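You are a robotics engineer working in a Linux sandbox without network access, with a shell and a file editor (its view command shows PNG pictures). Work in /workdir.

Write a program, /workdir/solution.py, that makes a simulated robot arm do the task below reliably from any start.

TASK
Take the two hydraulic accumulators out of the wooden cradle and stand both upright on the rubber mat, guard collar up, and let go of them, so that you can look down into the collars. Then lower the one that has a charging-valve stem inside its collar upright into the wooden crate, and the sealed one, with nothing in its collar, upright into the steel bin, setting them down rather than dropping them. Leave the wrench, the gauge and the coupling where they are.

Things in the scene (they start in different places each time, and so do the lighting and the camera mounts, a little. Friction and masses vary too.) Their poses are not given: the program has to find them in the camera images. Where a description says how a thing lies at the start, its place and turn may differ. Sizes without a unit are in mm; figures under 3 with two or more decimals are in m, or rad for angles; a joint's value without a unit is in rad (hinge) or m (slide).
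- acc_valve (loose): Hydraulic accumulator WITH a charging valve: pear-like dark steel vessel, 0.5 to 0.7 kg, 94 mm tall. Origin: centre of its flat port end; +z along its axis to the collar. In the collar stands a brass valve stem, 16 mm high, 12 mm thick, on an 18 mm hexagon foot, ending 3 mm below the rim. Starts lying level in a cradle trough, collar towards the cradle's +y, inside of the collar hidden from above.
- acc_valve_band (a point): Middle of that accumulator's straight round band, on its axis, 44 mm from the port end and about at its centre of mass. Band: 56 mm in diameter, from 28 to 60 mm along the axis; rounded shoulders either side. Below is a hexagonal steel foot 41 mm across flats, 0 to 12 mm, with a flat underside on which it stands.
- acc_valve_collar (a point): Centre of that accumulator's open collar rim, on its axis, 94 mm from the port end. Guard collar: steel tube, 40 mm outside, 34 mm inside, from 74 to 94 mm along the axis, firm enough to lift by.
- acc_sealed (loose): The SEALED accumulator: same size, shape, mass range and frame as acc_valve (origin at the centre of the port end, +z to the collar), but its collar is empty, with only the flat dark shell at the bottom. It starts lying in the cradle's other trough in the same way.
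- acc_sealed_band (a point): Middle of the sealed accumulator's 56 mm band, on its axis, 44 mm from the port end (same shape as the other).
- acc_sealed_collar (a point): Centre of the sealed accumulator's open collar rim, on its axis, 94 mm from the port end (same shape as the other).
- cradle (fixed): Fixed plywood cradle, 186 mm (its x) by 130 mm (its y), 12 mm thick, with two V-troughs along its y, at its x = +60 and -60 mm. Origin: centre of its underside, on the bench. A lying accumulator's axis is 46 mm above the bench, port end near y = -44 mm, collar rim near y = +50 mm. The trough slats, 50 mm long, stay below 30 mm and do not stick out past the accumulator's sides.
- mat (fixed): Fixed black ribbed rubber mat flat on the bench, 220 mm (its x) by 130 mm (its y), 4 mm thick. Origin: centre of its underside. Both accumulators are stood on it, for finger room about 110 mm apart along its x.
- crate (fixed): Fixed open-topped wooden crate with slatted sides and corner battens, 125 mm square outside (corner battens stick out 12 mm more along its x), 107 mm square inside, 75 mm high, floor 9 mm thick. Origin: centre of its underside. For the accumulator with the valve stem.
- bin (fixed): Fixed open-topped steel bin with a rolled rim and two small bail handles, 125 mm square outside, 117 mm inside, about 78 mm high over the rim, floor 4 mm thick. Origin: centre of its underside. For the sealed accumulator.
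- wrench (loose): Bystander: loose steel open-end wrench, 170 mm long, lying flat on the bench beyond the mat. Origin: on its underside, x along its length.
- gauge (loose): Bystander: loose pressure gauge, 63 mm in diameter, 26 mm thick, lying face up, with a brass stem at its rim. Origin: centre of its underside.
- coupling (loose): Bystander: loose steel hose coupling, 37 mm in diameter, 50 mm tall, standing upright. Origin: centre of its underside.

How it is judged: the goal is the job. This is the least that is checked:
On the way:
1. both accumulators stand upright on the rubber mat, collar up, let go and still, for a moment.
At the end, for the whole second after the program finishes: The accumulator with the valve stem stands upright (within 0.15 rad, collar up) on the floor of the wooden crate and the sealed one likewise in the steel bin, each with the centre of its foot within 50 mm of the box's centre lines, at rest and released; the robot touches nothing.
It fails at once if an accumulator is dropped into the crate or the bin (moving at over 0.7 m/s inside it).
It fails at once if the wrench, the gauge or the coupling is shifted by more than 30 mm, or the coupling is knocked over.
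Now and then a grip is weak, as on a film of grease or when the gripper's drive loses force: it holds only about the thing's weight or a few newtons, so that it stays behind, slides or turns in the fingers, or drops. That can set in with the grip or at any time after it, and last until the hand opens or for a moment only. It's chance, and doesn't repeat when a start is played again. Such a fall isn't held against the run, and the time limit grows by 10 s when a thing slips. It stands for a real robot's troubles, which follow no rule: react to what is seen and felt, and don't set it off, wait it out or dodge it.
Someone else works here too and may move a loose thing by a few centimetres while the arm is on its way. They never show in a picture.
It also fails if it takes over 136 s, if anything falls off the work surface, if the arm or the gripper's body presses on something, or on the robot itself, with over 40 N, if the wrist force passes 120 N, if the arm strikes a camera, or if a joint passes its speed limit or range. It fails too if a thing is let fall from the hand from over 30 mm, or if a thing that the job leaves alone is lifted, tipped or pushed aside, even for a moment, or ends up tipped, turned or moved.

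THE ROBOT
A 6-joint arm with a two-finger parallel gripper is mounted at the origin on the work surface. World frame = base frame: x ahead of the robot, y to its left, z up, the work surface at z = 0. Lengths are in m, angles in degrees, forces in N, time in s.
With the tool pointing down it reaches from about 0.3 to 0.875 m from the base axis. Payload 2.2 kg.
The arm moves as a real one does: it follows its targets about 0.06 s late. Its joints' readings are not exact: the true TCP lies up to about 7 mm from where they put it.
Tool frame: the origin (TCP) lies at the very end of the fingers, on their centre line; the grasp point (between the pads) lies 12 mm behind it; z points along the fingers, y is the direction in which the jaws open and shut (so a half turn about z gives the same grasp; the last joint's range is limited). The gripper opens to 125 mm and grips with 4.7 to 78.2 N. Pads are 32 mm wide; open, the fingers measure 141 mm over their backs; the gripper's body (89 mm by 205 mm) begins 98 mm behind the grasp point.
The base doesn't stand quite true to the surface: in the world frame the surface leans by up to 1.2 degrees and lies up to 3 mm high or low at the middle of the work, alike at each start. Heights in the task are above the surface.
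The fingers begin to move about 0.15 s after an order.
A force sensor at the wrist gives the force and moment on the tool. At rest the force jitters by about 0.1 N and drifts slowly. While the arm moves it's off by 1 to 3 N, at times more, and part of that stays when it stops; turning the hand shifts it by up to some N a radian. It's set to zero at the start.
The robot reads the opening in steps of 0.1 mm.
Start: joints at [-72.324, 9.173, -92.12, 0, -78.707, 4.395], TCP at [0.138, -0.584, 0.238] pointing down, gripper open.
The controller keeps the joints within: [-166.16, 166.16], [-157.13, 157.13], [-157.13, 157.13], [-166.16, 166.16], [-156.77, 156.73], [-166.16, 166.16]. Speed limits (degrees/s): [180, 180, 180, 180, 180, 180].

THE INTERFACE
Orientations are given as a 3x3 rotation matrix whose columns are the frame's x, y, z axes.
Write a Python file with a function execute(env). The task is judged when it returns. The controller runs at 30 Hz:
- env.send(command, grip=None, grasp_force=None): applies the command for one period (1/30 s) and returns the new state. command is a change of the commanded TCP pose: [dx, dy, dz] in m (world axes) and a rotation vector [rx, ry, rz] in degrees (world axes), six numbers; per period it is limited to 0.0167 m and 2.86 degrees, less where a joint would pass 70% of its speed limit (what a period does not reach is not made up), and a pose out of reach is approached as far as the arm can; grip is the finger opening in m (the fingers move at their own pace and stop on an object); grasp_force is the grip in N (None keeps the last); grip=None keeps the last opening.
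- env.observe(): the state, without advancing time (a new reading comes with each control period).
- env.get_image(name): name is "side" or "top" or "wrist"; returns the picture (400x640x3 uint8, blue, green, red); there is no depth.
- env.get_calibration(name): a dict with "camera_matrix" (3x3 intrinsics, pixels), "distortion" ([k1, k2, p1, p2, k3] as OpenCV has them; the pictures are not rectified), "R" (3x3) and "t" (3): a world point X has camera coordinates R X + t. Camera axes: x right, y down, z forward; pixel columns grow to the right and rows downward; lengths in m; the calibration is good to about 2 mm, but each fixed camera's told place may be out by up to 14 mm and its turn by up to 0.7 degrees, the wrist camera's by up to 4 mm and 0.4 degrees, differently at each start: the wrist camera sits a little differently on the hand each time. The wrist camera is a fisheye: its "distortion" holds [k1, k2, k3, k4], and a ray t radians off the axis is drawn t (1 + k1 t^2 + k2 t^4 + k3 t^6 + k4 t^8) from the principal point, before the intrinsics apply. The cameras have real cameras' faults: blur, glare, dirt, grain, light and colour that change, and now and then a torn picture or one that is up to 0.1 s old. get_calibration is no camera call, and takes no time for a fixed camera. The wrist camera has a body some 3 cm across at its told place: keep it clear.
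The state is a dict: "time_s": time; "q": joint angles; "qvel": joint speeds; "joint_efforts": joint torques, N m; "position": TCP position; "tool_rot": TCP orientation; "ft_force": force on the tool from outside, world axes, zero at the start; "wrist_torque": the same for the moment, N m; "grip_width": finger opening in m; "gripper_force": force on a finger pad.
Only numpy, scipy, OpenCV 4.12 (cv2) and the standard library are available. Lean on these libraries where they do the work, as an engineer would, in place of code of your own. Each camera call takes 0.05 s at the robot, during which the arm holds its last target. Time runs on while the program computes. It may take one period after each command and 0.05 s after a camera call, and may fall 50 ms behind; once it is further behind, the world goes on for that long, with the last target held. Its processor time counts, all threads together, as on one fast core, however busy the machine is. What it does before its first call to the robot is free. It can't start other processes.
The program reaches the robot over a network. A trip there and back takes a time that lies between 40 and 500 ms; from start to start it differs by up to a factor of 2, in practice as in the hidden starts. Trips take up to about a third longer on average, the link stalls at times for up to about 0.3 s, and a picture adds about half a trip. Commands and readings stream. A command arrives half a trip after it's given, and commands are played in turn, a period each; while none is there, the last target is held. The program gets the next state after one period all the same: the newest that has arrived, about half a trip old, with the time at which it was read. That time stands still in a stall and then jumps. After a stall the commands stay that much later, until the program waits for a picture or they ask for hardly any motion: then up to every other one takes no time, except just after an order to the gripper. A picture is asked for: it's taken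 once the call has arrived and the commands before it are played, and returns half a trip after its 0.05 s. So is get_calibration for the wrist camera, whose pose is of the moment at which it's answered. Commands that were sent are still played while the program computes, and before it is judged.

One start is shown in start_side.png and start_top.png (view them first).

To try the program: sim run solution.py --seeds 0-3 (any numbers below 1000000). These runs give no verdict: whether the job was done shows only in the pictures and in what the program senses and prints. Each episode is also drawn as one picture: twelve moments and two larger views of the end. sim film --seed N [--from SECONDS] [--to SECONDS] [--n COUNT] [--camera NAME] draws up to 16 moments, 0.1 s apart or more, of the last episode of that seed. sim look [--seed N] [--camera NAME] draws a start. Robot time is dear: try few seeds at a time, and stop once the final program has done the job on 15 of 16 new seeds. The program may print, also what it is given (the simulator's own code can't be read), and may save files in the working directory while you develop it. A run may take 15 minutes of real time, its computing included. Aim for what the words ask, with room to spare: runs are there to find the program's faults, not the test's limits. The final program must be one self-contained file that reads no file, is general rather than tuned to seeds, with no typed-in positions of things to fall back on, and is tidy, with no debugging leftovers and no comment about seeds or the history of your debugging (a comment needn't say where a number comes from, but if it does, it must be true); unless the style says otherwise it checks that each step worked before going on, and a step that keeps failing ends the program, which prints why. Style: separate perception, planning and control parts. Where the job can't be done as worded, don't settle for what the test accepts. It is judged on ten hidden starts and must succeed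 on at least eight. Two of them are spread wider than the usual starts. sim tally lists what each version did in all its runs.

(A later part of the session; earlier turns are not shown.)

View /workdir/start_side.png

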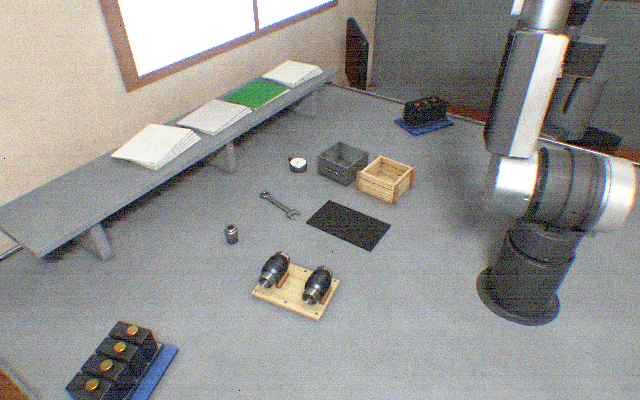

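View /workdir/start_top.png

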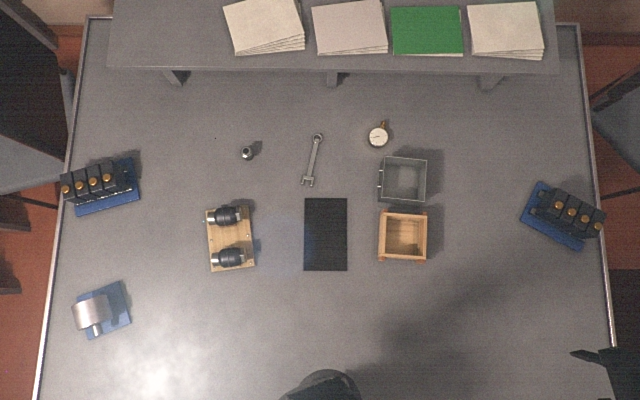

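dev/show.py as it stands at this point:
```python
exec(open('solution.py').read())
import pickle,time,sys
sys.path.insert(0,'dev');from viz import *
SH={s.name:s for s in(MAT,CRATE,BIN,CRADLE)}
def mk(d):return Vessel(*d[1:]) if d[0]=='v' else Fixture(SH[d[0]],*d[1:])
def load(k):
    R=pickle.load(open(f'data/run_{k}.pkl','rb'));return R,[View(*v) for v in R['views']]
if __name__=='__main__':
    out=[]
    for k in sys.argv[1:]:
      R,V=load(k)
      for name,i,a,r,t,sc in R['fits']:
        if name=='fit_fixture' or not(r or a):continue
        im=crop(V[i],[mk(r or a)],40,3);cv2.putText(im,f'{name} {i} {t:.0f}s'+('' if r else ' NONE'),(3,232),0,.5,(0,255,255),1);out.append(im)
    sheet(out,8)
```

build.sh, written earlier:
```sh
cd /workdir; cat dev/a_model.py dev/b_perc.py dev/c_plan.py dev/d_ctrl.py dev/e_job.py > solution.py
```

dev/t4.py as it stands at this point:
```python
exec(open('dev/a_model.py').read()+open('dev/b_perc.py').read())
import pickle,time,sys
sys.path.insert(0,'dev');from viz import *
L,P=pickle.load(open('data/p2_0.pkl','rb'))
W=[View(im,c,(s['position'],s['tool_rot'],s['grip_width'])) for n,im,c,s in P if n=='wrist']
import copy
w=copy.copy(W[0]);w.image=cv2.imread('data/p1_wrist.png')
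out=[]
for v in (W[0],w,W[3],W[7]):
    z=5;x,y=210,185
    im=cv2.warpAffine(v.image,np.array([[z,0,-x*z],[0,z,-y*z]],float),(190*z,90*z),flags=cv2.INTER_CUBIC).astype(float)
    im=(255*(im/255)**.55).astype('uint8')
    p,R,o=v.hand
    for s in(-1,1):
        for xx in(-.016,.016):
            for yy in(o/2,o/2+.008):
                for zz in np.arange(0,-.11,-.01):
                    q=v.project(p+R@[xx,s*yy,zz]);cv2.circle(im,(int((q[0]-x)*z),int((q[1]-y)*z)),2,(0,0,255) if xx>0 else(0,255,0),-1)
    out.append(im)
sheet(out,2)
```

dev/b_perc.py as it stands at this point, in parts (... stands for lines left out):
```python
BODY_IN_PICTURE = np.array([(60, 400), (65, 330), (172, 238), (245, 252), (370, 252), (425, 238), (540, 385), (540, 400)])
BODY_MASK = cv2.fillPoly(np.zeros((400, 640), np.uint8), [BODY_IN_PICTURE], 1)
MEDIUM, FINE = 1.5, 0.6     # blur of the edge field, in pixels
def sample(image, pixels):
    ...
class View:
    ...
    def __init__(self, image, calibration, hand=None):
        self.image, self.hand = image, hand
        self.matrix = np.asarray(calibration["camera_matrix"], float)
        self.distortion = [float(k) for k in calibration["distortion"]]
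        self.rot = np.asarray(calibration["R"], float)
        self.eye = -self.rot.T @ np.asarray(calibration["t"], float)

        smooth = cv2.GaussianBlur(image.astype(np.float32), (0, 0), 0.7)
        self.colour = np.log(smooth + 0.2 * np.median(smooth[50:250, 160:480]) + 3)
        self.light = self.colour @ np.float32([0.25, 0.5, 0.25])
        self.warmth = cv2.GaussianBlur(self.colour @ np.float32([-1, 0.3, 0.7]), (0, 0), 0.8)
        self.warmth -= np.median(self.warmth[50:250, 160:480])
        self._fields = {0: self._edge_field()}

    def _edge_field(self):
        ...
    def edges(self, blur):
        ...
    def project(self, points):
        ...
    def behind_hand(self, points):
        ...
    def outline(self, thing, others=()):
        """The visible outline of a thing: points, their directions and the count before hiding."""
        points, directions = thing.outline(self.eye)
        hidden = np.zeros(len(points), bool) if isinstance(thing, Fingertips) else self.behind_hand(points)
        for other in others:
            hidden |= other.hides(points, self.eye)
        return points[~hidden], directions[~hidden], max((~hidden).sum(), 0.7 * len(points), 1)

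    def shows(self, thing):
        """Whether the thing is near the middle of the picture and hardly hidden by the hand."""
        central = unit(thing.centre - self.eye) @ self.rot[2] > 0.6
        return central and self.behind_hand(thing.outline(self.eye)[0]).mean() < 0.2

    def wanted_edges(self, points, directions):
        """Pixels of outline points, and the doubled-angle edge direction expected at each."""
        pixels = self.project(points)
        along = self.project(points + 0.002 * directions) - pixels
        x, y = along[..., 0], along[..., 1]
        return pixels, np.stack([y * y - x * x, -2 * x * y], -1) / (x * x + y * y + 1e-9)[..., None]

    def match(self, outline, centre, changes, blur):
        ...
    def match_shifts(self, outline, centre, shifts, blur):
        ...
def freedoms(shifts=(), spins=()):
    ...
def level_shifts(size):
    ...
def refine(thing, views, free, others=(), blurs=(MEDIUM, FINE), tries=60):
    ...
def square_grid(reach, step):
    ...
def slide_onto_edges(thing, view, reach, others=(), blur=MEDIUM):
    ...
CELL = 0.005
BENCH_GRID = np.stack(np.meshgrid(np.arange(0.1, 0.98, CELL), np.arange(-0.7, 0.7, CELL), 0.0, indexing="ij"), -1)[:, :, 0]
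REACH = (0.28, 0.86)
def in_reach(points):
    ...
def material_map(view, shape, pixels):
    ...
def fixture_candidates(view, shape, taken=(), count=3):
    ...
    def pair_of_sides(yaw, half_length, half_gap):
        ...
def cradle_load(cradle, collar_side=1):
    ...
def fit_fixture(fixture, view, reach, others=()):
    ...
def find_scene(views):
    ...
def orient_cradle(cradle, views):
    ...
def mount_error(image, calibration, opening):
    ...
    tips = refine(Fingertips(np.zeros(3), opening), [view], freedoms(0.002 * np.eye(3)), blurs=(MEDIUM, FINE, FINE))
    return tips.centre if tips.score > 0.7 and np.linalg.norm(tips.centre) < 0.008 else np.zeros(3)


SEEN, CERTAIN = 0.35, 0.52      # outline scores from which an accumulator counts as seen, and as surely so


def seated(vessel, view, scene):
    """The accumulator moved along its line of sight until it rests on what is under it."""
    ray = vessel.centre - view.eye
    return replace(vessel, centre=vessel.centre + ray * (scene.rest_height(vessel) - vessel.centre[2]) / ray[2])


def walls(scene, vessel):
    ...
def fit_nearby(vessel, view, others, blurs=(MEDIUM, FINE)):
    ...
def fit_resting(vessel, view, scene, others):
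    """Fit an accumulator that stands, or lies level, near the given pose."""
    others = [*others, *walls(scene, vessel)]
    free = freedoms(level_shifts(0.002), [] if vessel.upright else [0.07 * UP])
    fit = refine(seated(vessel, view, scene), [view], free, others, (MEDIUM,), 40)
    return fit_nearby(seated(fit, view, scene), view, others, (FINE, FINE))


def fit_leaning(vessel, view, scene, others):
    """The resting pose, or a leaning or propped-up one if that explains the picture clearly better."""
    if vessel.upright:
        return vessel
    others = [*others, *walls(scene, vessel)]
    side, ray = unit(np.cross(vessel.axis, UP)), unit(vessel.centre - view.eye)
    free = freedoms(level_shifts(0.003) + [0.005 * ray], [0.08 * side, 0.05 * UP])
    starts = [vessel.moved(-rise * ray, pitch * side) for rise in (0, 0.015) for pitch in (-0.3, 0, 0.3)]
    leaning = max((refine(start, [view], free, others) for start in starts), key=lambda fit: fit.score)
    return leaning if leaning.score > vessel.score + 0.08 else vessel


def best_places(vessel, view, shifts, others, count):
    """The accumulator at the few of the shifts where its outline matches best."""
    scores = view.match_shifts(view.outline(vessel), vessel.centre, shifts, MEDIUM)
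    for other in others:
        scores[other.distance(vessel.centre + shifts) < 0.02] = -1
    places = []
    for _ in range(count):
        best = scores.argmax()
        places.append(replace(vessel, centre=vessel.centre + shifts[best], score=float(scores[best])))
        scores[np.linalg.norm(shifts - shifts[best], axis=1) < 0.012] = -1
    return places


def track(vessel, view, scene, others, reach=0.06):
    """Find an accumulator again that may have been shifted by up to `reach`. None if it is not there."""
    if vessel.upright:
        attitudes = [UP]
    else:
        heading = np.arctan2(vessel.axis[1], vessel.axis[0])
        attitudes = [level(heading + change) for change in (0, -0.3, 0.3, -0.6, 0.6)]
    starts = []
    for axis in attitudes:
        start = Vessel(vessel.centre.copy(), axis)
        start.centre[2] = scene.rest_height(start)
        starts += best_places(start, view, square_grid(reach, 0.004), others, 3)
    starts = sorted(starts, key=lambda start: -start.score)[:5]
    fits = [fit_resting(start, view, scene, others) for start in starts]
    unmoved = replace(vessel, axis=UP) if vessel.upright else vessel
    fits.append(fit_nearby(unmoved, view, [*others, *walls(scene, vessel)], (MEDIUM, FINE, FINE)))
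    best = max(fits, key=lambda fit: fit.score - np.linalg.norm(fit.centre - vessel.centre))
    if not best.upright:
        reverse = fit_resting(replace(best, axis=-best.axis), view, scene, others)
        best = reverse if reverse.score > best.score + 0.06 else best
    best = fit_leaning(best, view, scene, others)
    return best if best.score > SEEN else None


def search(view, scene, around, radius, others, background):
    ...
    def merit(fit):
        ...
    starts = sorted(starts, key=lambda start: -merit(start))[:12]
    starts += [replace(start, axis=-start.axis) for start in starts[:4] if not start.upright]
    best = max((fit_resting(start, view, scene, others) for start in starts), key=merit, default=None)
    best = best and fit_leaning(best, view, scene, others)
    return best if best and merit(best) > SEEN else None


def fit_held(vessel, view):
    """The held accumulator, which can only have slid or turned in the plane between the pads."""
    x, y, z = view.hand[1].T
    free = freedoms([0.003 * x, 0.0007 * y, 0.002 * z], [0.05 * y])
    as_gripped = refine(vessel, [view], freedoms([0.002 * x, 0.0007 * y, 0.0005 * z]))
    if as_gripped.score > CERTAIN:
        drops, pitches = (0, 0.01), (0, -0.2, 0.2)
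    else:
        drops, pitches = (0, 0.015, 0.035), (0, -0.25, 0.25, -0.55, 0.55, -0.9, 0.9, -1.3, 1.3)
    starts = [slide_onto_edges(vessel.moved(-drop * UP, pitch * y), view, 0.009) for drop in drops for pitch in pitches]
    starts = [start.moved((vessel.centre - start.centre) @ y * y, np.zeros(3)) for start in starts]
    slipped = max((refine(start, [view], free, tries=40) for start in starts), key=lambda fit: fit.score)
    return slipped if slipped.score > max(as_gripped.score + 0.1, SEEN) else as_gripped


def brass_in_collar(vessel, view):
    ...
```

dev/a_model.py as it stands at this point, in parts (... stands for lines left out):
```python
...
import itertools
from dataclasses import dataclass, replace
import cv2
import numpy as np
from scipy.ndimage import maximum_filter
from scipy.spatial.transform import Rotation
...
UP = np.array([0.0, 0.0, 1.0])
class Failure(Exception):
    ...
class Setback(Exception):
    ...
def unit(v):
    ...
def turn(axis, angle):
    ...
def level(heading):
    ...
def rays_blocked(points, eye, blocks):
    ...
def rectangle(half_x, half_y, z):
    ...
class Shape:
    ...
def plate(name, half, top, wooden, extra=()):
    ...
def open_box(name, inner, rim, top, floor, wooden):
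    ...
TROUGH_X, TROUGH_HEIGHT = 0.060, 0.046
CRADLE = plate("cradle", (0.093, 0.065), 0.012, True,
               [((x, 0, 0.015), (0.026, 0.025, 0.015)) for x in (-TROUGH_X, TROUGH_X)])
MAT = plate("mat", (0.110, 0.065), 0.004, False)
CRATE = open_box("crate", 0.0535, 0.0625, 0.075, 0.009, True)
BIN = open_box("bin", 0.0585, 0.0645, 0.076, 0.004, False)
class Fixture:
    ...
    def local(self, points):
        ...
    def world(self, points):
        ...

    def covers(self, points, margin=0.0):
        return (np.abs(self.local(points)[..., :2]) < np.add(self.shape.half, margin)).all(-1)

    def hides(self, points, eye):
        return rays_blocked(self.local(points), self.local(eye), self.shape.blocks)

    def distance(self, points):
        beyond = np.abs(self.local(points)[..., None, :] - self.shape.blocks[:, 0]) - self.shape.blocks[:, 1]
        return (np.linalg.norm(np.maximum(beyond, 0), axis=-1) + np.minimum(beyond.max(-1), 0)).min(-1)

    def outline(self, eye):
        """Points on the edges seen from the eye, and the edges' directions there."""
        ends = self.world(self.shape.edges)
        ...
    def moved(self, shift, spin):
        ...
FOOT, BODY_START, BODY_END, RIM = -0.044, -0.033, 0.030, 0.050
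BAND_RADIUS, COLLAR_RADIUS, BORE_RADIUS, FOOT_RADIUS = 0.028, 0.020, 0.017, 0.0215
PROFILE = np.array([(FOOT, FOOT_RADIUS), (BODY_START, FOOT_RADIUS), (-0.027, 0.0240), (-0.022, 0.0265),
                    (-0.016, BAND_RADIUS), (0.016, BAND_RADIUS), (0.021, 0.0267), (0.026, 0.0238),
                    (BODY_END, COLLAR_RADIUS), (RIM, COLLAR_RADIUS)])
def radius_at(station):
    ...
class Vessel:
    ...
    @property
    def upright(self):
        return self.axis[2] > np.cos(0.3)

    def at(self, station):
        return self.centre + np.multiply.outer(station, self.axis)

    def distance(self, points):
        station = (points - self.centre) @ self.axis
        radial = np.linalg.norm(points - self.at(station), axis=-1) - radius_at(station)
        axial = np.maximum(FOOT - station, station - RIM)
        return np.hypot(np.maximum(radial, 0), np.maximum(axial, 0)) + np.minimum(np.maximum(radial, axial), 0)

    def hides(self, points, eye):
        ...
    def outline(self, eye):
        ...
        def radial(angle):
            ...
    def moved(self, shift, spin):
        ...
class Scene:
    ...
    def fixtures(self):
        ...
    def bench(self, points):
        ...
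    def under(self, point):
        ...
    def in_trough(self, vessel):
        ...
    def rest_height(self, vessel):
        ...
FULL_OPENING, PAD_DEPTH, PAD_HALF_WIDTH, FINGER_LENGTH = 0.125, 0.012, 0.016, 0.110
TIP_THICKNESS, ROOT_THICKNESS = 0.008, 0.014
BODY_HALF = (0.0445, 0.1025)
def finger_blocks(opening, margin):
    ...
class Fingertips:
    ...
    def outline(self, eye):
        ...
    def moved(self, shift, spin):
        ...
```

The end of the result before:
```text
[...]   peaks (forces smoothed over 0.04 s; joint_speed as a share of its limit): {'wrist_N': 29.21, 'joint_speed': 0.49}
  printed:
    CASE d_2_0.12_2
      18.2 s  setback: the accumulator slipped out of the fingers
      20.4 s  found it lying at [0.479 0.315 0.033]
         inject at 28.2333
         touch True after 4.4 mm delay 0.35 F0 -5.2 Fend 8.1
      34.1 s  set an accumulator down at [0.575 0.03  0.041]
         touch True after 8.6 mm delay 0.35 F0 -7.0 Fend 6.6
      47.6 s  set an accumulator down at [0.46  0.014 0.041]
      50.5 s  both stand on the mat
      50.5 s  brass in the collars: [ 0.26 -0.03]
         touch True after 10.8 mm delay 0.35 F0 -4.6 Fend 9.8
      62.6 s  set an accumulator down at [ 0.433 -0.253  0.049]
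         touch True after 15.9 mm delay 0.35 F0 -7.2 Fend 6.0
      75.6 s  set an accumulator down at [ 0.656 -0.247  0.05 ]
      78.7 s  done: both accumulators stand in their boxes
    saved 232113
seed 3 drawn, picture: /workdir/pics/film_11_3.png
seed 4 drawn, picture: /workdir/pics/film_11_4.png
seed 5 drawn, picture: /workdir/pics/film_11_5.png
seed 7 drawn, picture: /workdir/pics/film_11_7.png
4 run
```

```bash
cd /workdir; sim film --seed 4 --from 44.8 --to 48 --n 12; sim film --seed 7 --from 14.5 --to 19 --n 12;  python3 dev/show.py 232161; python3 -c "
import pickle,numpy as np
np.set_printoptions(precision=3,suppress=True,linewidth=160)
for k,a,b in(('232113',14.6,18.3),('232161',45,46.3)):
  R=pickle.load(open(f'data/run_{k}.pkl','rb'))
  for s,c,g in R['states'][::2]:
    if a<s['time_s']<b:print(s['time_s'],s['position'],s['ft_force'].round(1),round(s['grip_width'],4),round(s['gripper_force'],1),g)
"
```

View /workdir/m.png

```text
picture: /workdir/pics/part_0_4.png
picture: /workdir/pics/part_1_7.png
14.9917 [0.478 0.3   0.028] [-0.9 -0.2 -0.1] 0.125 0.0 0.0
15.05 [0.478 0.3   0.028] [-0.7 -0.2 -0.1] 0.125 0.0 0.0
15.1167 [0.478 0.3   0.028] [-0.7 -0.2 -0.1] 0.125 0.0 0.0
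15.1917 [0.478 0.3   0.028] [-0.8 -0.1 -0.1] 0.125 0.0 0.0
15.2167 [0.478 0.3   0.028] [-0.6 -0.2 -0.1] 0.125 0.0 0.0
15.325 [0.478 0.3   0.028] [-0.6 -0.3 -0.1] 0.125 0.0 0.0
15.3917 [0.478 0.3   0.028] [-0.6 -0.2 -0. ] 0.1156 0.0 0.0
15.45 [0.478 0.3   0.028] [-0.7 -0.1 -0.2] 0.1016 0.0 0.0
15.525 [0.478 0.3   0.028] [-0.8 -0.1 -0.2] 0.0816 0.0 0.0
15.5917 [0.478 0.3   0.028] [-0.9 -0.2 -0.1] 0.0633 0.0 0.0
15.6583 [0.48  0.3   0.028] [ 2.1 -0.4 -0.3] 0.0553 65.0 0.0
15.7167 [0.48  0.3   0.028] [ 2.3 -0.3 -0.1] 0.0553 65.0 0.0
15.7833 [0.48  0.3   0.028] [ 2.9 -1.2 -0.6] 0.0553 65.0 0.0
15.85 [0.48  0.3   0.028] [ 2.3 -0.2 -0.6] 0.0556 24.4 0.0
15.9167 [0.48  0.3   0.028] [ 3.1 -1.1 -0.7] 0.0557 19.8 0.0
15.9917 [0.48  0.3   0.028] [ 2.4 -0.5 -0.6] 0.0557 19.6 0.0
16.05 [0.48  0.3   0.028] [ 2.7 -0.9 -0.5] 0.0557 19.5 0.0
16.125 [0.48  0.3   0.028] [ 2.5 -0.7 -0.7] 0.0557 19.5 0.0
16.1833 [0.48  0.3   0.028] [ 2.7 -0.7 -0.7] 0.0557 19.5 0.0
16.25 [0.48  0.3   0.028] [ 2.5 -1.  -1.8] 0.0557 19.5 0.0
16.325 [0.479 0.301 0.03 ] [ 2.1 -1.3 -3.2] 0.0557 19.5 0.0
16.3917 [0.479 0.301 0.035] [ 1.5 -1.2 -2.5] 0.0557 19.5 0.0
16.4583 [0.479 0.301 0.041] [ 1.9 -1.1 -1.6] 0.0555 19.5 0.0
16.525 [0.48 0.3  0.05] [ 3.6 -0.9  4.6] 0.0539 19.4 0.0
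16.5917 [0.479 0.299 0.06 ] [ 0.6 -0.1 19.4] 0.0449 20.9 0.0
16.6583 [0.479 0.298 0.069] [ -2.4 -10.4  24.4] 0.0171 1.5 0.0
16.7083 [0.48  0.298 0.071] [ 3.9 -0.2 28.1] 0.0059 13.0 0.047056
16.7917 [0.478 0.296 0.072] [-2.7 -0.9 28.7] 0.001 14.4 0.047056
16.8583 [0.479 0.296 0.072] [-1.7 -1.1 28.1] 0.0004 14.1 0.047056
16.925 [0.479 0.296 0.072] [-1.4  0.  29.2] 0.0004 14.7 0.047056
16.9917 [0.479 0.296 0.072] [-1.2 -0.3 29. ] 0.0004 14.6 0.047056
17.0583 [0.479 0.296 0.072] [-1.5 -0.  28.9] 0.0004 14.5 0.047056
17.125 [0.479 0.296 0.071] [-0.  -2.2 24.7] 0.008 10.6 0.047056
17.1917 [0.478 0.297 0.069] [-0.7 -2.5 15.2] 0.0238 6.9 0.047056
17.2417 [0.478 0.299 0.065] [ 0.3 -0.7  6.7] 0.0368 2.9 0.047056
17.3167 [0.479 0.3   0.063] [ 0.7 -0.4  3.4] 0.0449 1.6 0.047056
17.375 [0.478 0.3   0.062] [-0.1 -0.7  3.7] 0.0465 1.3 0.047056
17.4583 [0.479 0.3   0.061] [ 0.8 -0.6  4.1] 0.047 1.9 0.047056
17.525 [0.479 0.3   0.061] [ 1.6 -0.2  4.9] 0.047 2.4 0.047056
17.5833 [0.479 0.3   0.06 ] [1.8 0.1 6.3] 0.0471 2.8 0.047056
17.65 [0.479 0.3   0.06 ] [ 1.8 -0.2  6.1] 0.0471 2.8 0.047056
17.725 [0.479 0.3   0.061] [ 2.3 -0.5  3.2] 0.0471 2.4 0.047056
17.7917 [0.478 0.3   0.063] [ 2.   0.6 -2.9] 0.0471 0.6 0.047056
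17.8583 [0.476 0.299 0.07 ] [-2.1 -0.8 -2.2] 0.0471 0.0 0.047056
17.9167 [0.476 0.3   0.08 ] [-0.1  0.9 -0.8] 0.047 0.0 0.047056
17.9833 [0.476 0.299 0.091] [-0.2 -0.9  0.8] 0.047 0.0 0.047056
18.05 [0.477 0.3   0.102] [-0.1 -0.2  0.2] 0.047 0.0 0.047056
18.125 [0.477 0.3   0.113] [-1.1  0.1 -0.2] 0.047 0.0 0.047056
18.1833 [0.477 0.3   0.122] [-0.5 -0.1 -0.2] 0.047 0.0 0.047056
18.2583 [0.478 0.3   0.132] [-0.2  0.1  0.7] 0.047 0.0 0.125
45.0667 [ 0.526 -0.042  0.174] [ 0.   2.3 -4.7] 0.0394 67.2 0.0
45.125 [ 0.521 -0.056  0.175] [ 0.9  0.7 -5.5] 0.0394 67.2 0.0
45.2 [ 0.514 -0.074  0.174] [ 0.1  0.5 -5.9] 0.0394 67.2 0.043415999999999996
45.2667 [ 0.507 -0.091  0.173] [ 0.  -0.1 -6.9] 0.0394 67.2 0.043415999999999996
45.3333 [ 0.502 -0.107  0.173] [ 0.8 -0.  -5.8] 0.0394 67.2 0.043415999999999996
45.4 [ 0.497 -0.123  0.174] [ 1.  -0.1 -6.2] 0.0394 67.2 0.043415999999999996
45.4667 [ 0.491 -0.138  0.174] [-0.2 -0.1 -6.6] 0.0394 67.2 0.043415999999999996
45.5333 [ 0.486 -0.154  0.174] [ 0.8 -0.4 -6.3] 0.0394 67.2 0.0
45.6 [ 0.481 -0.17   0.174] [ 0.1  0.  -1.4] 0.0413 0.0 0.0
45.6667 [ 0.476 -0.187  0.175] [ 0.6 -0.7  1.1] 0.0428 0.0 0.0
45.7333 [ 0.47  -0.202  0.175] [ 0.4 -0.4 -0.5] 0.0433 0.0 0.0
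45.7917 [ 0.465 -0.215  0.175] [ 0.  -1.6 -0.2] 0.0434 0.0 0.0
45.8667 [ 0.46  -0.23   0.175] [ 0.  -2.4  0.3] 0.0434 0.0 0.0
45.9333 [ 0.457 -0.237  0.174] [-0.3 -1.8  0.6] 0.0341 0.0 0.0
```

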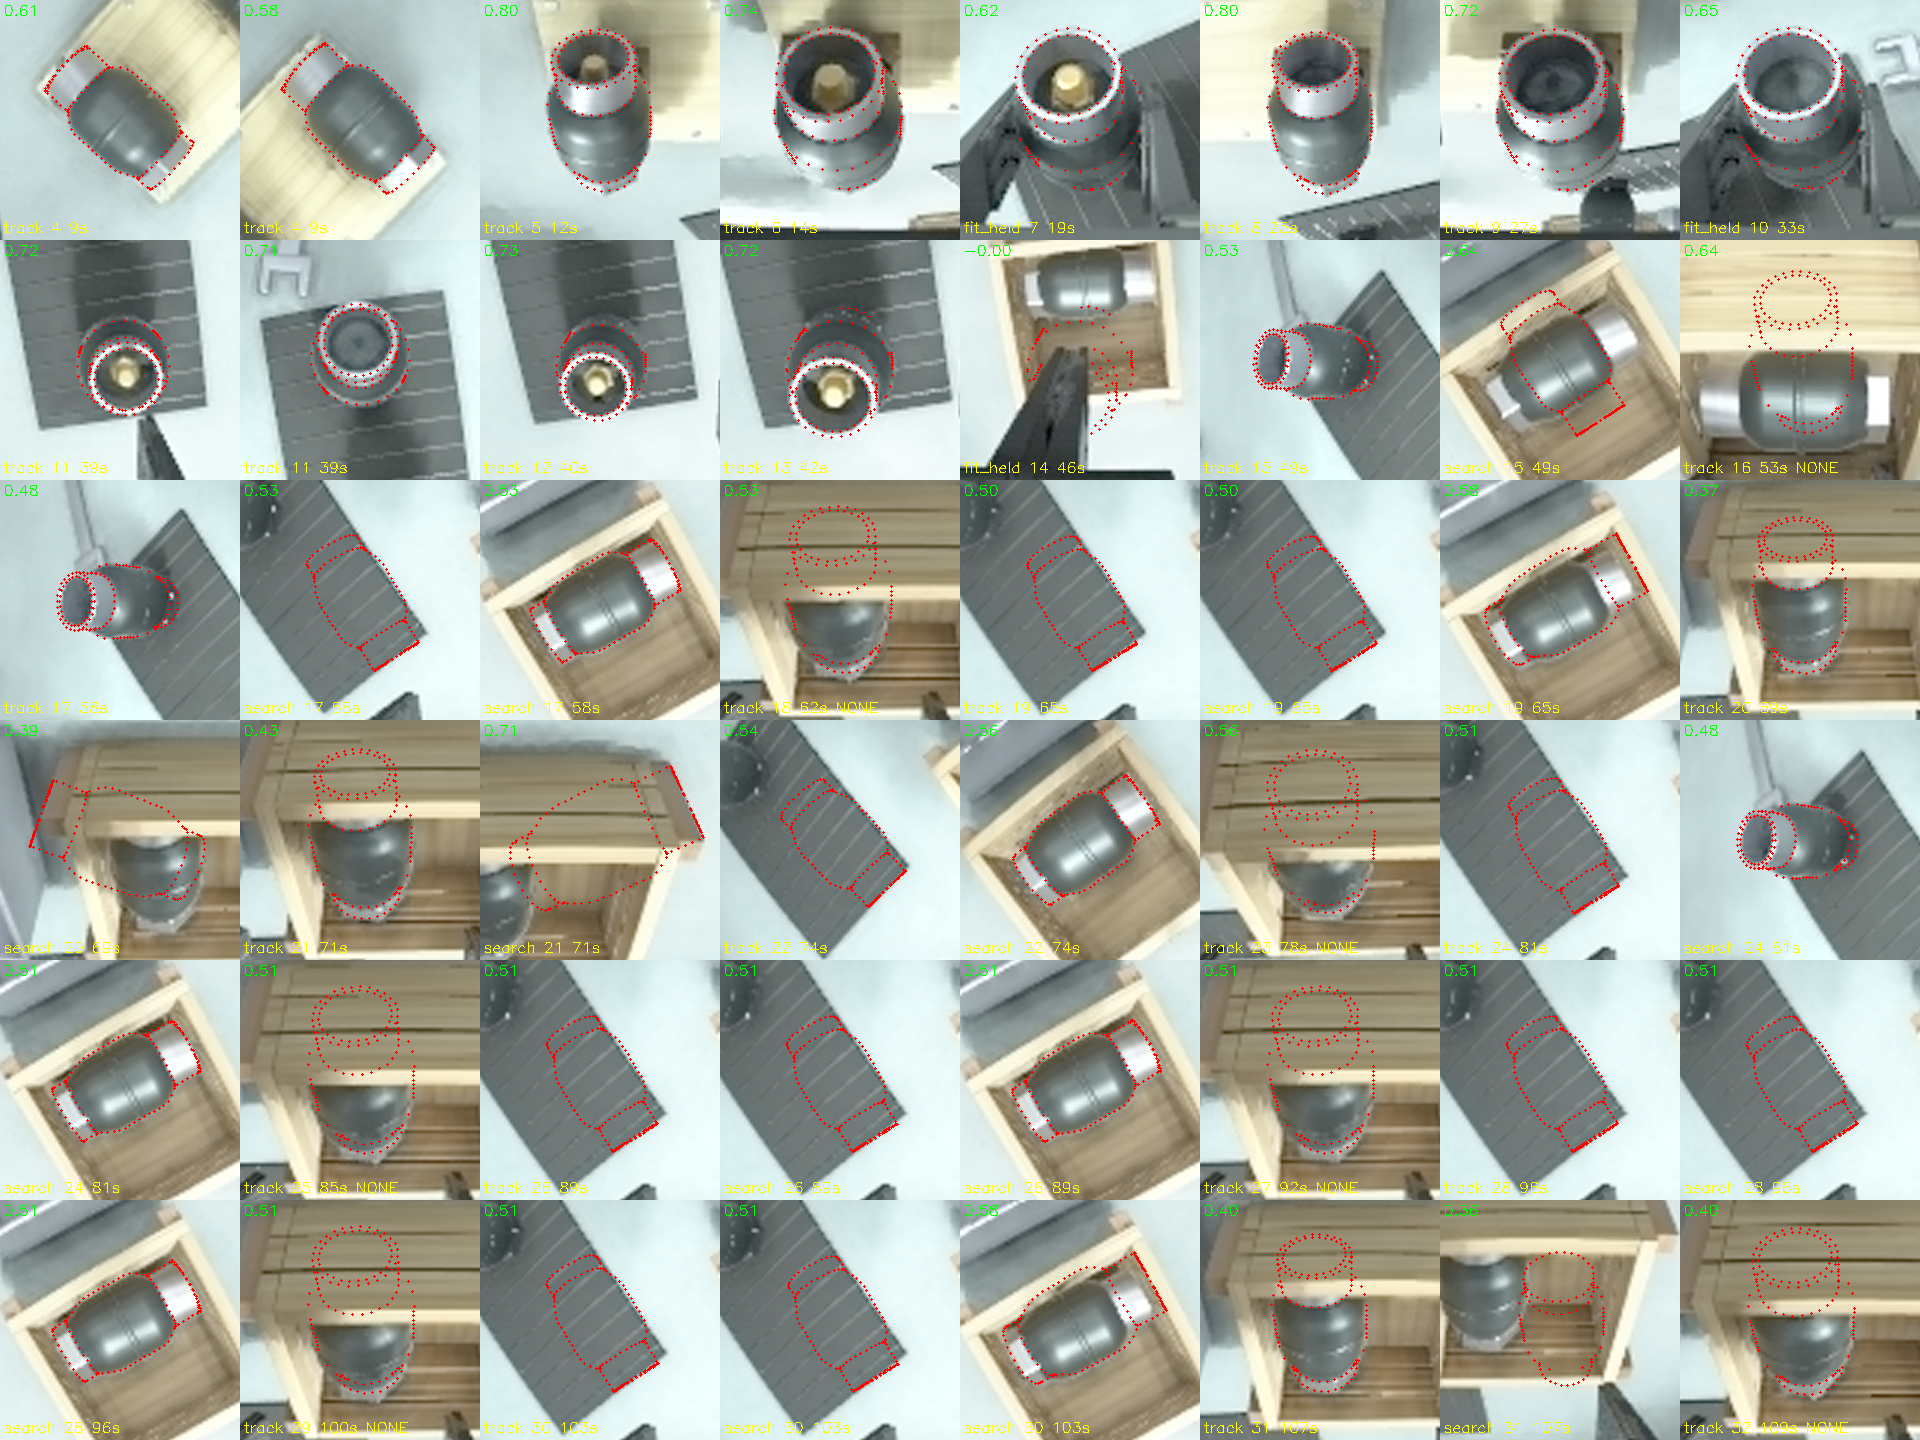

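```bash
cd /workdir; python3 - <<'E'
def sub(s,a,b):
    assert s.count(a)==1,(a,s.count(a));return s.replace(a,b)
s=open('dev/b_perc.py').read()
s=sub(s,'''        points, directions = thing.outline(self.eye)
        hidden =''','''        points, directions = thing.outline(self.eye)
        if isinstance(thing, Vessel):   # rings seen edge-on crowd into a line, which must count only once
            apart = np.unique(np.round(self.project(points) / 1.6) @ (1, 1000), return_index=True)[1]
            points, directions = points[apart], directions[apart]
        hidden =''')
s=sub(s,'''def seated(''','''def credence(vessel, view, scene, others=()):
    """How well a pose explains the view: edges all round, steel colours, and room for it there."""
    points, directions, count = view.outline(vessel, [*others, *walls(scene, vessel)])
    if len(points) < 20:
        return 0.0
    pixels, wanted = view.wanted_edges(points, directions)
    edges = np.clip((sample(view.edges(FINE), pixels) * wanted).sum(1), -0.2, 0.6) / 0.6
    known, known_wanted = view.fixture_edges(scene)
    close = np.abs(pixels[:, None] - known).max(-1) < 2.5
    edges[(close & (wanted @ known_wanted.T > 0.7)).any(1)] *= 0.4

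    def surface(stations, radii):
        points = np.vstack([vessel.ring(station, radius) for station, radius in zip(stations, radii)])
        return view.project(points[~vessel.hides(points, view.eye)])

    stations = np.linspace(-0.02, 0.026, 6)
    body = surface(stations, radius_at(stations))
    collar = surface((0.036, 0.042, 0.047, RIM), (COLLAR_RADIUS,) * 3 + (0.0185,))
    if not len(body):
        return 0.0
    contrast = np.percentile(sample(view.light, collar), 70) - np.percentile(sample(view.light, body), 40)
    woody = np.median(sample(view.warmth, body))
    inside_wall = any(box.distance(vessel.at(np.array([-0.02, 0, 0.03]))).min() < 0.014 for box in walls(scene, vessel))
    floating = not -0.012 < vessel.centre[2] - scene.rest_height(vessel) < 0.035
    return float(edges.sum() / count * np.interp(contrast, (-0.05, 0.15), (0.6, 1)) * np.interp(woody, (0.1, 0.25), (1, 0.6))
                 * (0.6 if inside_wall or floating else 1))


def seated(''')
s=sub(s,'''    def wanted_edges(''','''    def fixture_edges(self, scene):
        """Pixels and edge directions that the fixed things account for."""
        if self._fixture_edges is None:
            points, directions = map(np.vstack, zip(*(fixture.outline(self.eye) for fixture in scene.fixtures)))
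            points = np.vstack([points - 0.002 * directions, points + 0.002 * directions])
            self._fixture_edges = self.wanted_edges(points, np.vstack([directions, directions]))
        return self._fixture_edges

    def wanted_edges(''')
s=sub(s,"        self._fields = {0: self._edge_field()}\n","        self._fields = {0: self._edge_field()}\n        self._fixture_edges = None\n")
a=s.index("def track(");b=s.index("def fit_held")
s=s[:a]+'''def judged(vessel, view, scene, others):
    return replace(vessel, score=credence(vessel, view, scene, others))


def track(vessel, view, scene, others, reach=0.06):
    """Find an accumulator again that may have been shifted by up to `reach`. None if it is not there."""
    if vessel.upright:
        attitudes, vessel = [UP], replace(vessel, axis=UP)
    else:
        heading = np.arctan2(vessel.axis[1], vessel.axis[0])
        attitudes = [level(heading + change) for change in (0, -0.3, 0.3, -0.6, 0.6)]
    starts = []
    for axis in attitudes:
        start = Vessel(vessel.centre.copy(), axis)
        start.centre[2] = scene.rest_height(start)
        starts += best_places(start, view, square_grid(reach, 0.004), others, 3)
    starts = sorted(starts, key=lambda start: -start.score)[:5]
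    fits = [fit_resting(start, view, scene, others) for start in starts]
    fits.append(fit_nearby(vessel, view, [*others, *walls(scene, vessel)], (MEDIUM, FINE, FINE)))
    best = max((judged(fit, view, scene, others) for fit in fits),
               key=lambda fit: fit.score - np.linalg.norm(fit.centre - vessel.centre))
    best = with_other_attitudes(best, view, scene, others)
    return best if best.score > SEEN else None


def search(view, scene, around, radius, others, background):
    """Look for an accumulator in any resting pose. What `background` shows as well is something else."""
    attitudes = [UP] + [level(heading) for heading in np.arange(16) * np.pi / 8]
    tile, starts = 0.07, []
    for offset in square_grid(radius, tile):
        if np.linalg.norm(offset) > radius + tile / 2 or not in_reach(around + offset):
            continue
        for axis in attitudes:
            start = Vessel(around + offset, axis)
            start.centre[2] = scene.rest_height(start)
            starts += best_places(start, view, square_grid(tile / 2, 0.005), others, 1)

    def novel(fit):
        fit = judged(fit, view, scene, others)
        if not scene.under(fit.centre):
            before = slide_onto_edges(fit, background, 0.006, blur=FINE)
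            fit.score -= max(credence(before, background, scene) - 0.3, 0)
        return fit

    starts = sorted(starts, key=lambda start: -start.score)[:80]
    starts = sorted((novel(seated(start, view, scene)) for start in starts), key=lambda start: -start.score)[:12]
    fits = [novel(fit_resting(start, view, scene, others)) for start in starts]
    fits = sorted(fits, key=lambda fit: -fit.score)[:2]
    fits = [novel(with_other_attitudes(fit, view, scene, others)) for fit in fits]
    best = max(fits, key=lambda fit: fit.score, default=None)
    return best if best and best.score > SEEN else None


'''+s[b:]
a=s.index("def fit_leaning(");b=s.index("def best_places")
s=s[:a]+'''def with_other_attitudes(vessel, view, scene, others):
    """The lying pose, or the reversed, a leaning or a propped-up one if that is clearly more credible."""
    if vessel.upright:
        return vessel
    vessel = judged(vessel, view, scene, others)
    reverse = judged(fit_resting(replace(vessel, axis=-vessel.axis), view, scene, others), view, scene, others)
    if reverse.score > vessel.score + 0.03:
        vessel = reverse
    side, ray = unit(np.cross(vessel.axis, UP)), unit(vessel.centre - view.eye)
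    free = freedoms(level_shifts(0.003) + [0.005 * ray], [0.08 * side, 0.05 * UP])
    starts = [vessel.moved(-rise * ray, pitch * side) for rise in (0, 0.015) for pitch in (-0.3, 0, 0.3)]
    fits = [refine(start, [view], free, [*others, *walls(scene, vessel)]) for start in starts]
    leaning = judged(max(fits, key=lambda fit: fit.score), view, scene, others)
    return leaning if leaning.score > vessel.score + 0.08 else vessel


'''+s[b:]
open('dev/b_perc.py','w').write(s)
s=open('dev/a_model.py').read()
s=sub(s,'''    def distance(self, points):
        station =''','''    def ring(self, station, radius):
        first = unit(np.cross(self.axis, (0.48, 0.6, 0.64)))
        angle = np.linspace(0, 2 * np.pi, 24, endpoint=False)[:, None]
        return self.at(station) + radius * (np.cos(angle) * first + np.sin(angle) * np.cross(self.axis, first))

    def distance(self, points):
        station =''')
open('dev/a_model.py','w').write(s)
E
sh dev/build.sh
cat > dev/t8.py <<'E'
import sys;sys.path.insert(0,'dev')
import show
from show import *
from multiprocessing import Pool
def job(k):
    R,V=load(k);T=[];Fp=[];I=[];IT=[]
    by={}
    for name,i,a,r,t,sc in R['fits']:
        if name=='track' and r and sc:by.setdefault(i,[]).append((mk(a),mk(r),sc))
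    for i,l in by.items():
        S=Scene(*[mk(d) for d in l[0][2]]);vs=[x[1] for x in l]
        for a,r,_ in l:
            b=track(a,V[i],S,[v for v in vs if v is not r]);T.append((round(b.score,2) if b else 0,i,round(1000*np.linalg.norm(b.centre-r.centre)) if b else -1,round(b.axis@r.axis,2) if b else 0))
            if not b or b.score<.6 or T[-1][2]>3:IT.append(crop(V[i],[b or r],40,3))
        if len(l)==2 or i>17:
            show.SEEN=0
            t=time.time();f=search(V[i],S,vs[0].centre,.3,vs,V[3]);dt=time.time()-t
            g=search(V[i],S,vs[0].centre+[.03,.03,0],.16,vs[1:],V[3]);show.SEEN=.35
            Fp.append((i,round(f.score,2),'true',round(g.score,2),round(1000*np.linalg.norm(g.centre-vs[0].centre)),round(g.axis@vs[0].axis,2),round(dt,1)));I.append(crop(V[i],[f],40,3))
    return T,Fp,I,IT
if __name__=='__main__':
    out=[];o2=[]
    for T,Fp,I,IT in Pool(4).map(job,sys.argv[1:]):print(str(T).replace('np.float64',''));print('  ',str(Fp).replace('np.float64',''));out+=I;o2+=IT
    sheet(out+o2,8)
E
OMP_NUM_THREADS=1 python3 dev/t8.py 230661 230767 230560 230726 231969 232004 232113 232161
```

View /workdir/m.png

```text
[(0.69, 4, 0, (1.0)), (0.74, 4, 1, (1.0)), (0.86, 5, 0, (1.0)), (0.86, 6, 3, (1.0)), (0.87, 8, 1, (1.0)), (0.82, 9, 2, (1.0)), (0.74, 10, 2, (1.0)), (0.95, 11, 1, (1.0)), (0.9, 11, 1, (1.0)), (0.9, 12, 0, (1.0)), (0.93, 13, 1, (1.0)), (0.76, 15, 0, (1.0)), (0.83, 16, 0, (1.0)), (1.0, 18, 0, (1.0)), (0.89, 19, 0, (1.0))]
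   [(4, 0.58, 'true', 0.67, 0, (1.0), 2.5), (11, 0.32, 'true', 0.94, 2, (1.0), 2.5), (18, 0.58, 'true', 1.0, 5, (1.0), 2.0), (19, 0.74, 'true', 0.89, 0, (1.0), 2.2)]
[(0.78, 4, 1, (1.0)), (0.68, 4, 0, (1.0)), (0.8, 5, 1, (1.0)), (0.87, 6, 0, (1.0)), (0.8, 8, 1, (1.0)), (0.83, 9, 0, (1.0)), (0.83, 11, 2, (1.0)), (0.87, 11, 0, (1.0)), (0.69, 12, 0, (1.0)), (0.73, 13, 0, (1.0)), (0.82, 15, 0, (1.0)), (0.7, 16, 1, (1.0)), (0.96, 18, 0, (1.0)), (0.95, 19, 0, (1.0))]
   [(4, 0.29, 'true', 0.8, 1, (1.0), 2.4), (11, 0.38, 'true', 0.83, 1, (1.0), 2.5), (18, 0.48, 'true', 0.95, 2, (1.0), 2.1), (19, 0.76, 'true', 0.94, 0, (1.0), 2.2)]
[(0.67, 4, 1, (1.0)), (0.62, 4, 0, (1.0)), (0.82, 5, 1, (1.0)), (0.85, 6, 1, (1.0)), (0.8, 8, 1, (1.0)), (0.83, 9, 1, (1.0)), (0.79, 10, 3, (1.0)), (0.9, 11, 2, (1.0)), (0.83, 11, 0, (1.0)), (0.91, 12, 0, (1.0)), (0.92, 13, 0, (1.0)), (0.8, 15, 1, (1.0)), (0.77, 16, 0, (1.0)), (0.67, 18, 0, (1.0)), (0.95, 19, 1, (1.0))]
   [(4, 0.3, 'true', 0.67, 0, (1.0), 2.6), (11, 0.38, 'true', 0.9, 1, (1.0), 2.5), (18, 0.77, 'true', 0.67, 0, (1.0), 2.0), (19, 0.44, 'true', 0.95, 1, (1.0), 2.5)]
[(0.49, 4, 0, (1.0)), (0.69, 4, 0, (1.0)), (0.77, 5, 0, (1.0)), (0.85, 6, 0, (1.0)), (0.78, 8, 1, (1.0)), (0.82, 9, 1, (1.0)), (0.58, 10, 0, (1.0)), (0.74, 11, 1, (1.0)), (0.94, 11, 1, (1.0)), (0.73, 12, 0, (1.0)), (0.75, 13, 2, (1.0)), (0.85, 15, 0, (1.0)), (0.86, 16, 1, (1.0)), (0.97, 18, 0, (1.0)), (0.8, 19, 0, (1.0))]
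   [(4, 0.32, 'true', 0.5, 0, (1.0), 2.5), (11, 0.41, 'true', 0.73, 2, (1.0), 2.5), (18, 0.61, 'true', 0.97, 6, (1.0), 2.2), (19, 0.9, 'true', 0.8, 0, (1.0), 2.3)]
[(0.76, 4, 0, (1.0)), (0.72, 4, 1, (1.0)), (0.79, 5, 4, (1.0)), (0.83, 6, 0, (1.0)), (0.81, 8, 1, (1.0)), (0.83, 9, 0, (1.0)), (0.84, 11, 1, (1.0)), (0.83, 12, 1, (1.0)), (0.72, 13, 0, (1.0)), (0.9, 14, 0, (1.0)), (0.92, 14, 1, (1.0)), (0.85, 15, 1, (1.0)), (0.85, 16, 1, (1.0)), (0.92, 18, 0, (1.0)), (0.93, 19, 1, (1.0)), (0.98, 21, 0, (1.0)), (0.59, 22, 1, (1.0))]
   [(4, 0.24, 'true', 0.77, 0, (1.0), 2.3), (14, 0.58, 'true', 0.89, 1, (1.0), 2.4), (18, 0.45, 'true', 0.92, 1, (1.0), 2.4), (19, 0.48, 'true', 0.92, 2, (1.0), 2.3), (21, 0.48, 'true', 0.97, 4, (1.0), 2.2), (22, 0.47, 'true', 0.59, 0, (1.0), 2.3)]
[(0.61, 4, 4, (0.99)), (0.71, 4, 0, (1.0)), (0.75, 5, 23, (0.99)), (0.58, 6, 19, (-1.0)), (0.69, 7, 8, (1.0)), (0.88, 8, 1, (1.0)), (0.86, 9, 0, (1.0)), (0.84, 11, 0, (1.0)), (0.86, 12, 0, (1.0)), (0.81, 13, 0, (1.0)), (0.88, 14, 1, (1.0)), (0.83, 14, 1, (1.0)), (0.91, 15, 0, (1.0)), (0.92, 16, 0, (1.0)), (0.81, 18, 1, (1.0)), (0.85, 19, 1, (1.0)), (0.64, 21, 0, (1.0)), (1.0, 22, 0, (1.0))]
   [(4, 0.54, 'true', 0.62, 4, (0.99), 2.6), (14, 0.46, 'true', 0.88, 1, (1.0), 2.5), (18, 0.47, 'true', 0.8, 3, (1.0), 2.5), (19, 0.43, 'true', 0.81, 4, (1.0), 2.7), (21, 0.43, 'true', 0.64, 0, (1.0), 2.4), (22, 0.4, 'true', 1.0, 3, (1.0), 2.3)]
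[(0.62, 4, 0, (1.0)), (0.69, 4, 0, (1.0)), (0.84, 5, 0, (1.0)), (0.71, 6, 0, (1.0)), (0.66, 7, 2, (1.0)), (0.89, 8, 1, (1.0)), (0.77, 9, 5, (1.0)), (0.81, 11, 0, (1.0)), (0.74, 12, 1, (1.0)), (0.63, 13, 0, (1.0)), (0.79, 14, 0, (1.0)), (0.87, 14, 1, (1.0)), (0.88, 15, 0, (1.0)), (0.89, 16, 0, (1.0)), (0.77, 18, 1, (1.0)), (0.81, 19, 2, (1.0)), (0.97, 21, 1, (1.0)), (0.72, 22, 0, (1.0))]
   [(4, 0.32, 'true', 0.61, 1, (1.0), 2.5), (14, 0.41, 'true', 0.78, 2, (1.0), 2.6), (18, 0.37, 'true', 0.76, 0, (1.0), 2.2), (19, 0.38, 'true', 0.81, 1, (1.0), 2.4), (21, 0.48, 'true', 0.98, 0, (1.0), 2.1), (22, 0.84, 'true', 0.72, 0, (1.0), 2.4)]
[(0.76, 4, 1, (1.0)), (0.66, 4, 0, (1.0)), (0.86, 5, 1, (1.0)), (0.81, 6, 0, (1.0)), (0.84, 8, 0, (1.0)), (0.8, 9, 0, (1.0)), (0.89, 11, 0, (1.0)), (0.88, 11, 0, (1.0)), (0.85, 12, 0, (1.0)), (0.85, 13, 0, (1.0)), (0.62, 15, 0, (1.0)), (0.59, 17, 0, (1.0)), (0, 19, -1, 0), (0.44, 20, 1, (-1.0)), (0.43, 21, 1, (1.0)), (0, 22, -1, 0), (0, 24, -1, 0), (0, 26, -1, 0), (0, 28, -1, 0), (0, 30, -1, 0), (0.45, 31, 2, (-1.0))]
   [(4, 0.31, 'true', 0.73, 1, (1.0), 2.5), (11, 0.42, 'true', 0.89, 0, (1.0), 2.6), (19, 0.58, 'true', 0.6, 134, (0.0), 2.6), (20, 0.3, 'true', 0.45, 1, (-1.0), 2.6), (21, 0.36, 'true', 0.46, 2, (-1.0), 2.6), (22, 0.62, 'true', 0.62, 143, (-0.22), 2.6), (24, 0.61, 'true', 0.62, 134, (0.0), 2.5), (26, 0.58, 'true', 0.58, 133, (0.0), 2.6), (28, 0.58, 'true', 0.59, 133, (0.0), 2.5), (30, 0.57, 'true', 0.57, 135, (0.0), 2.6), (31, 0.36, 'true', 0.41, 2, (1.0), 2.5)]
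```

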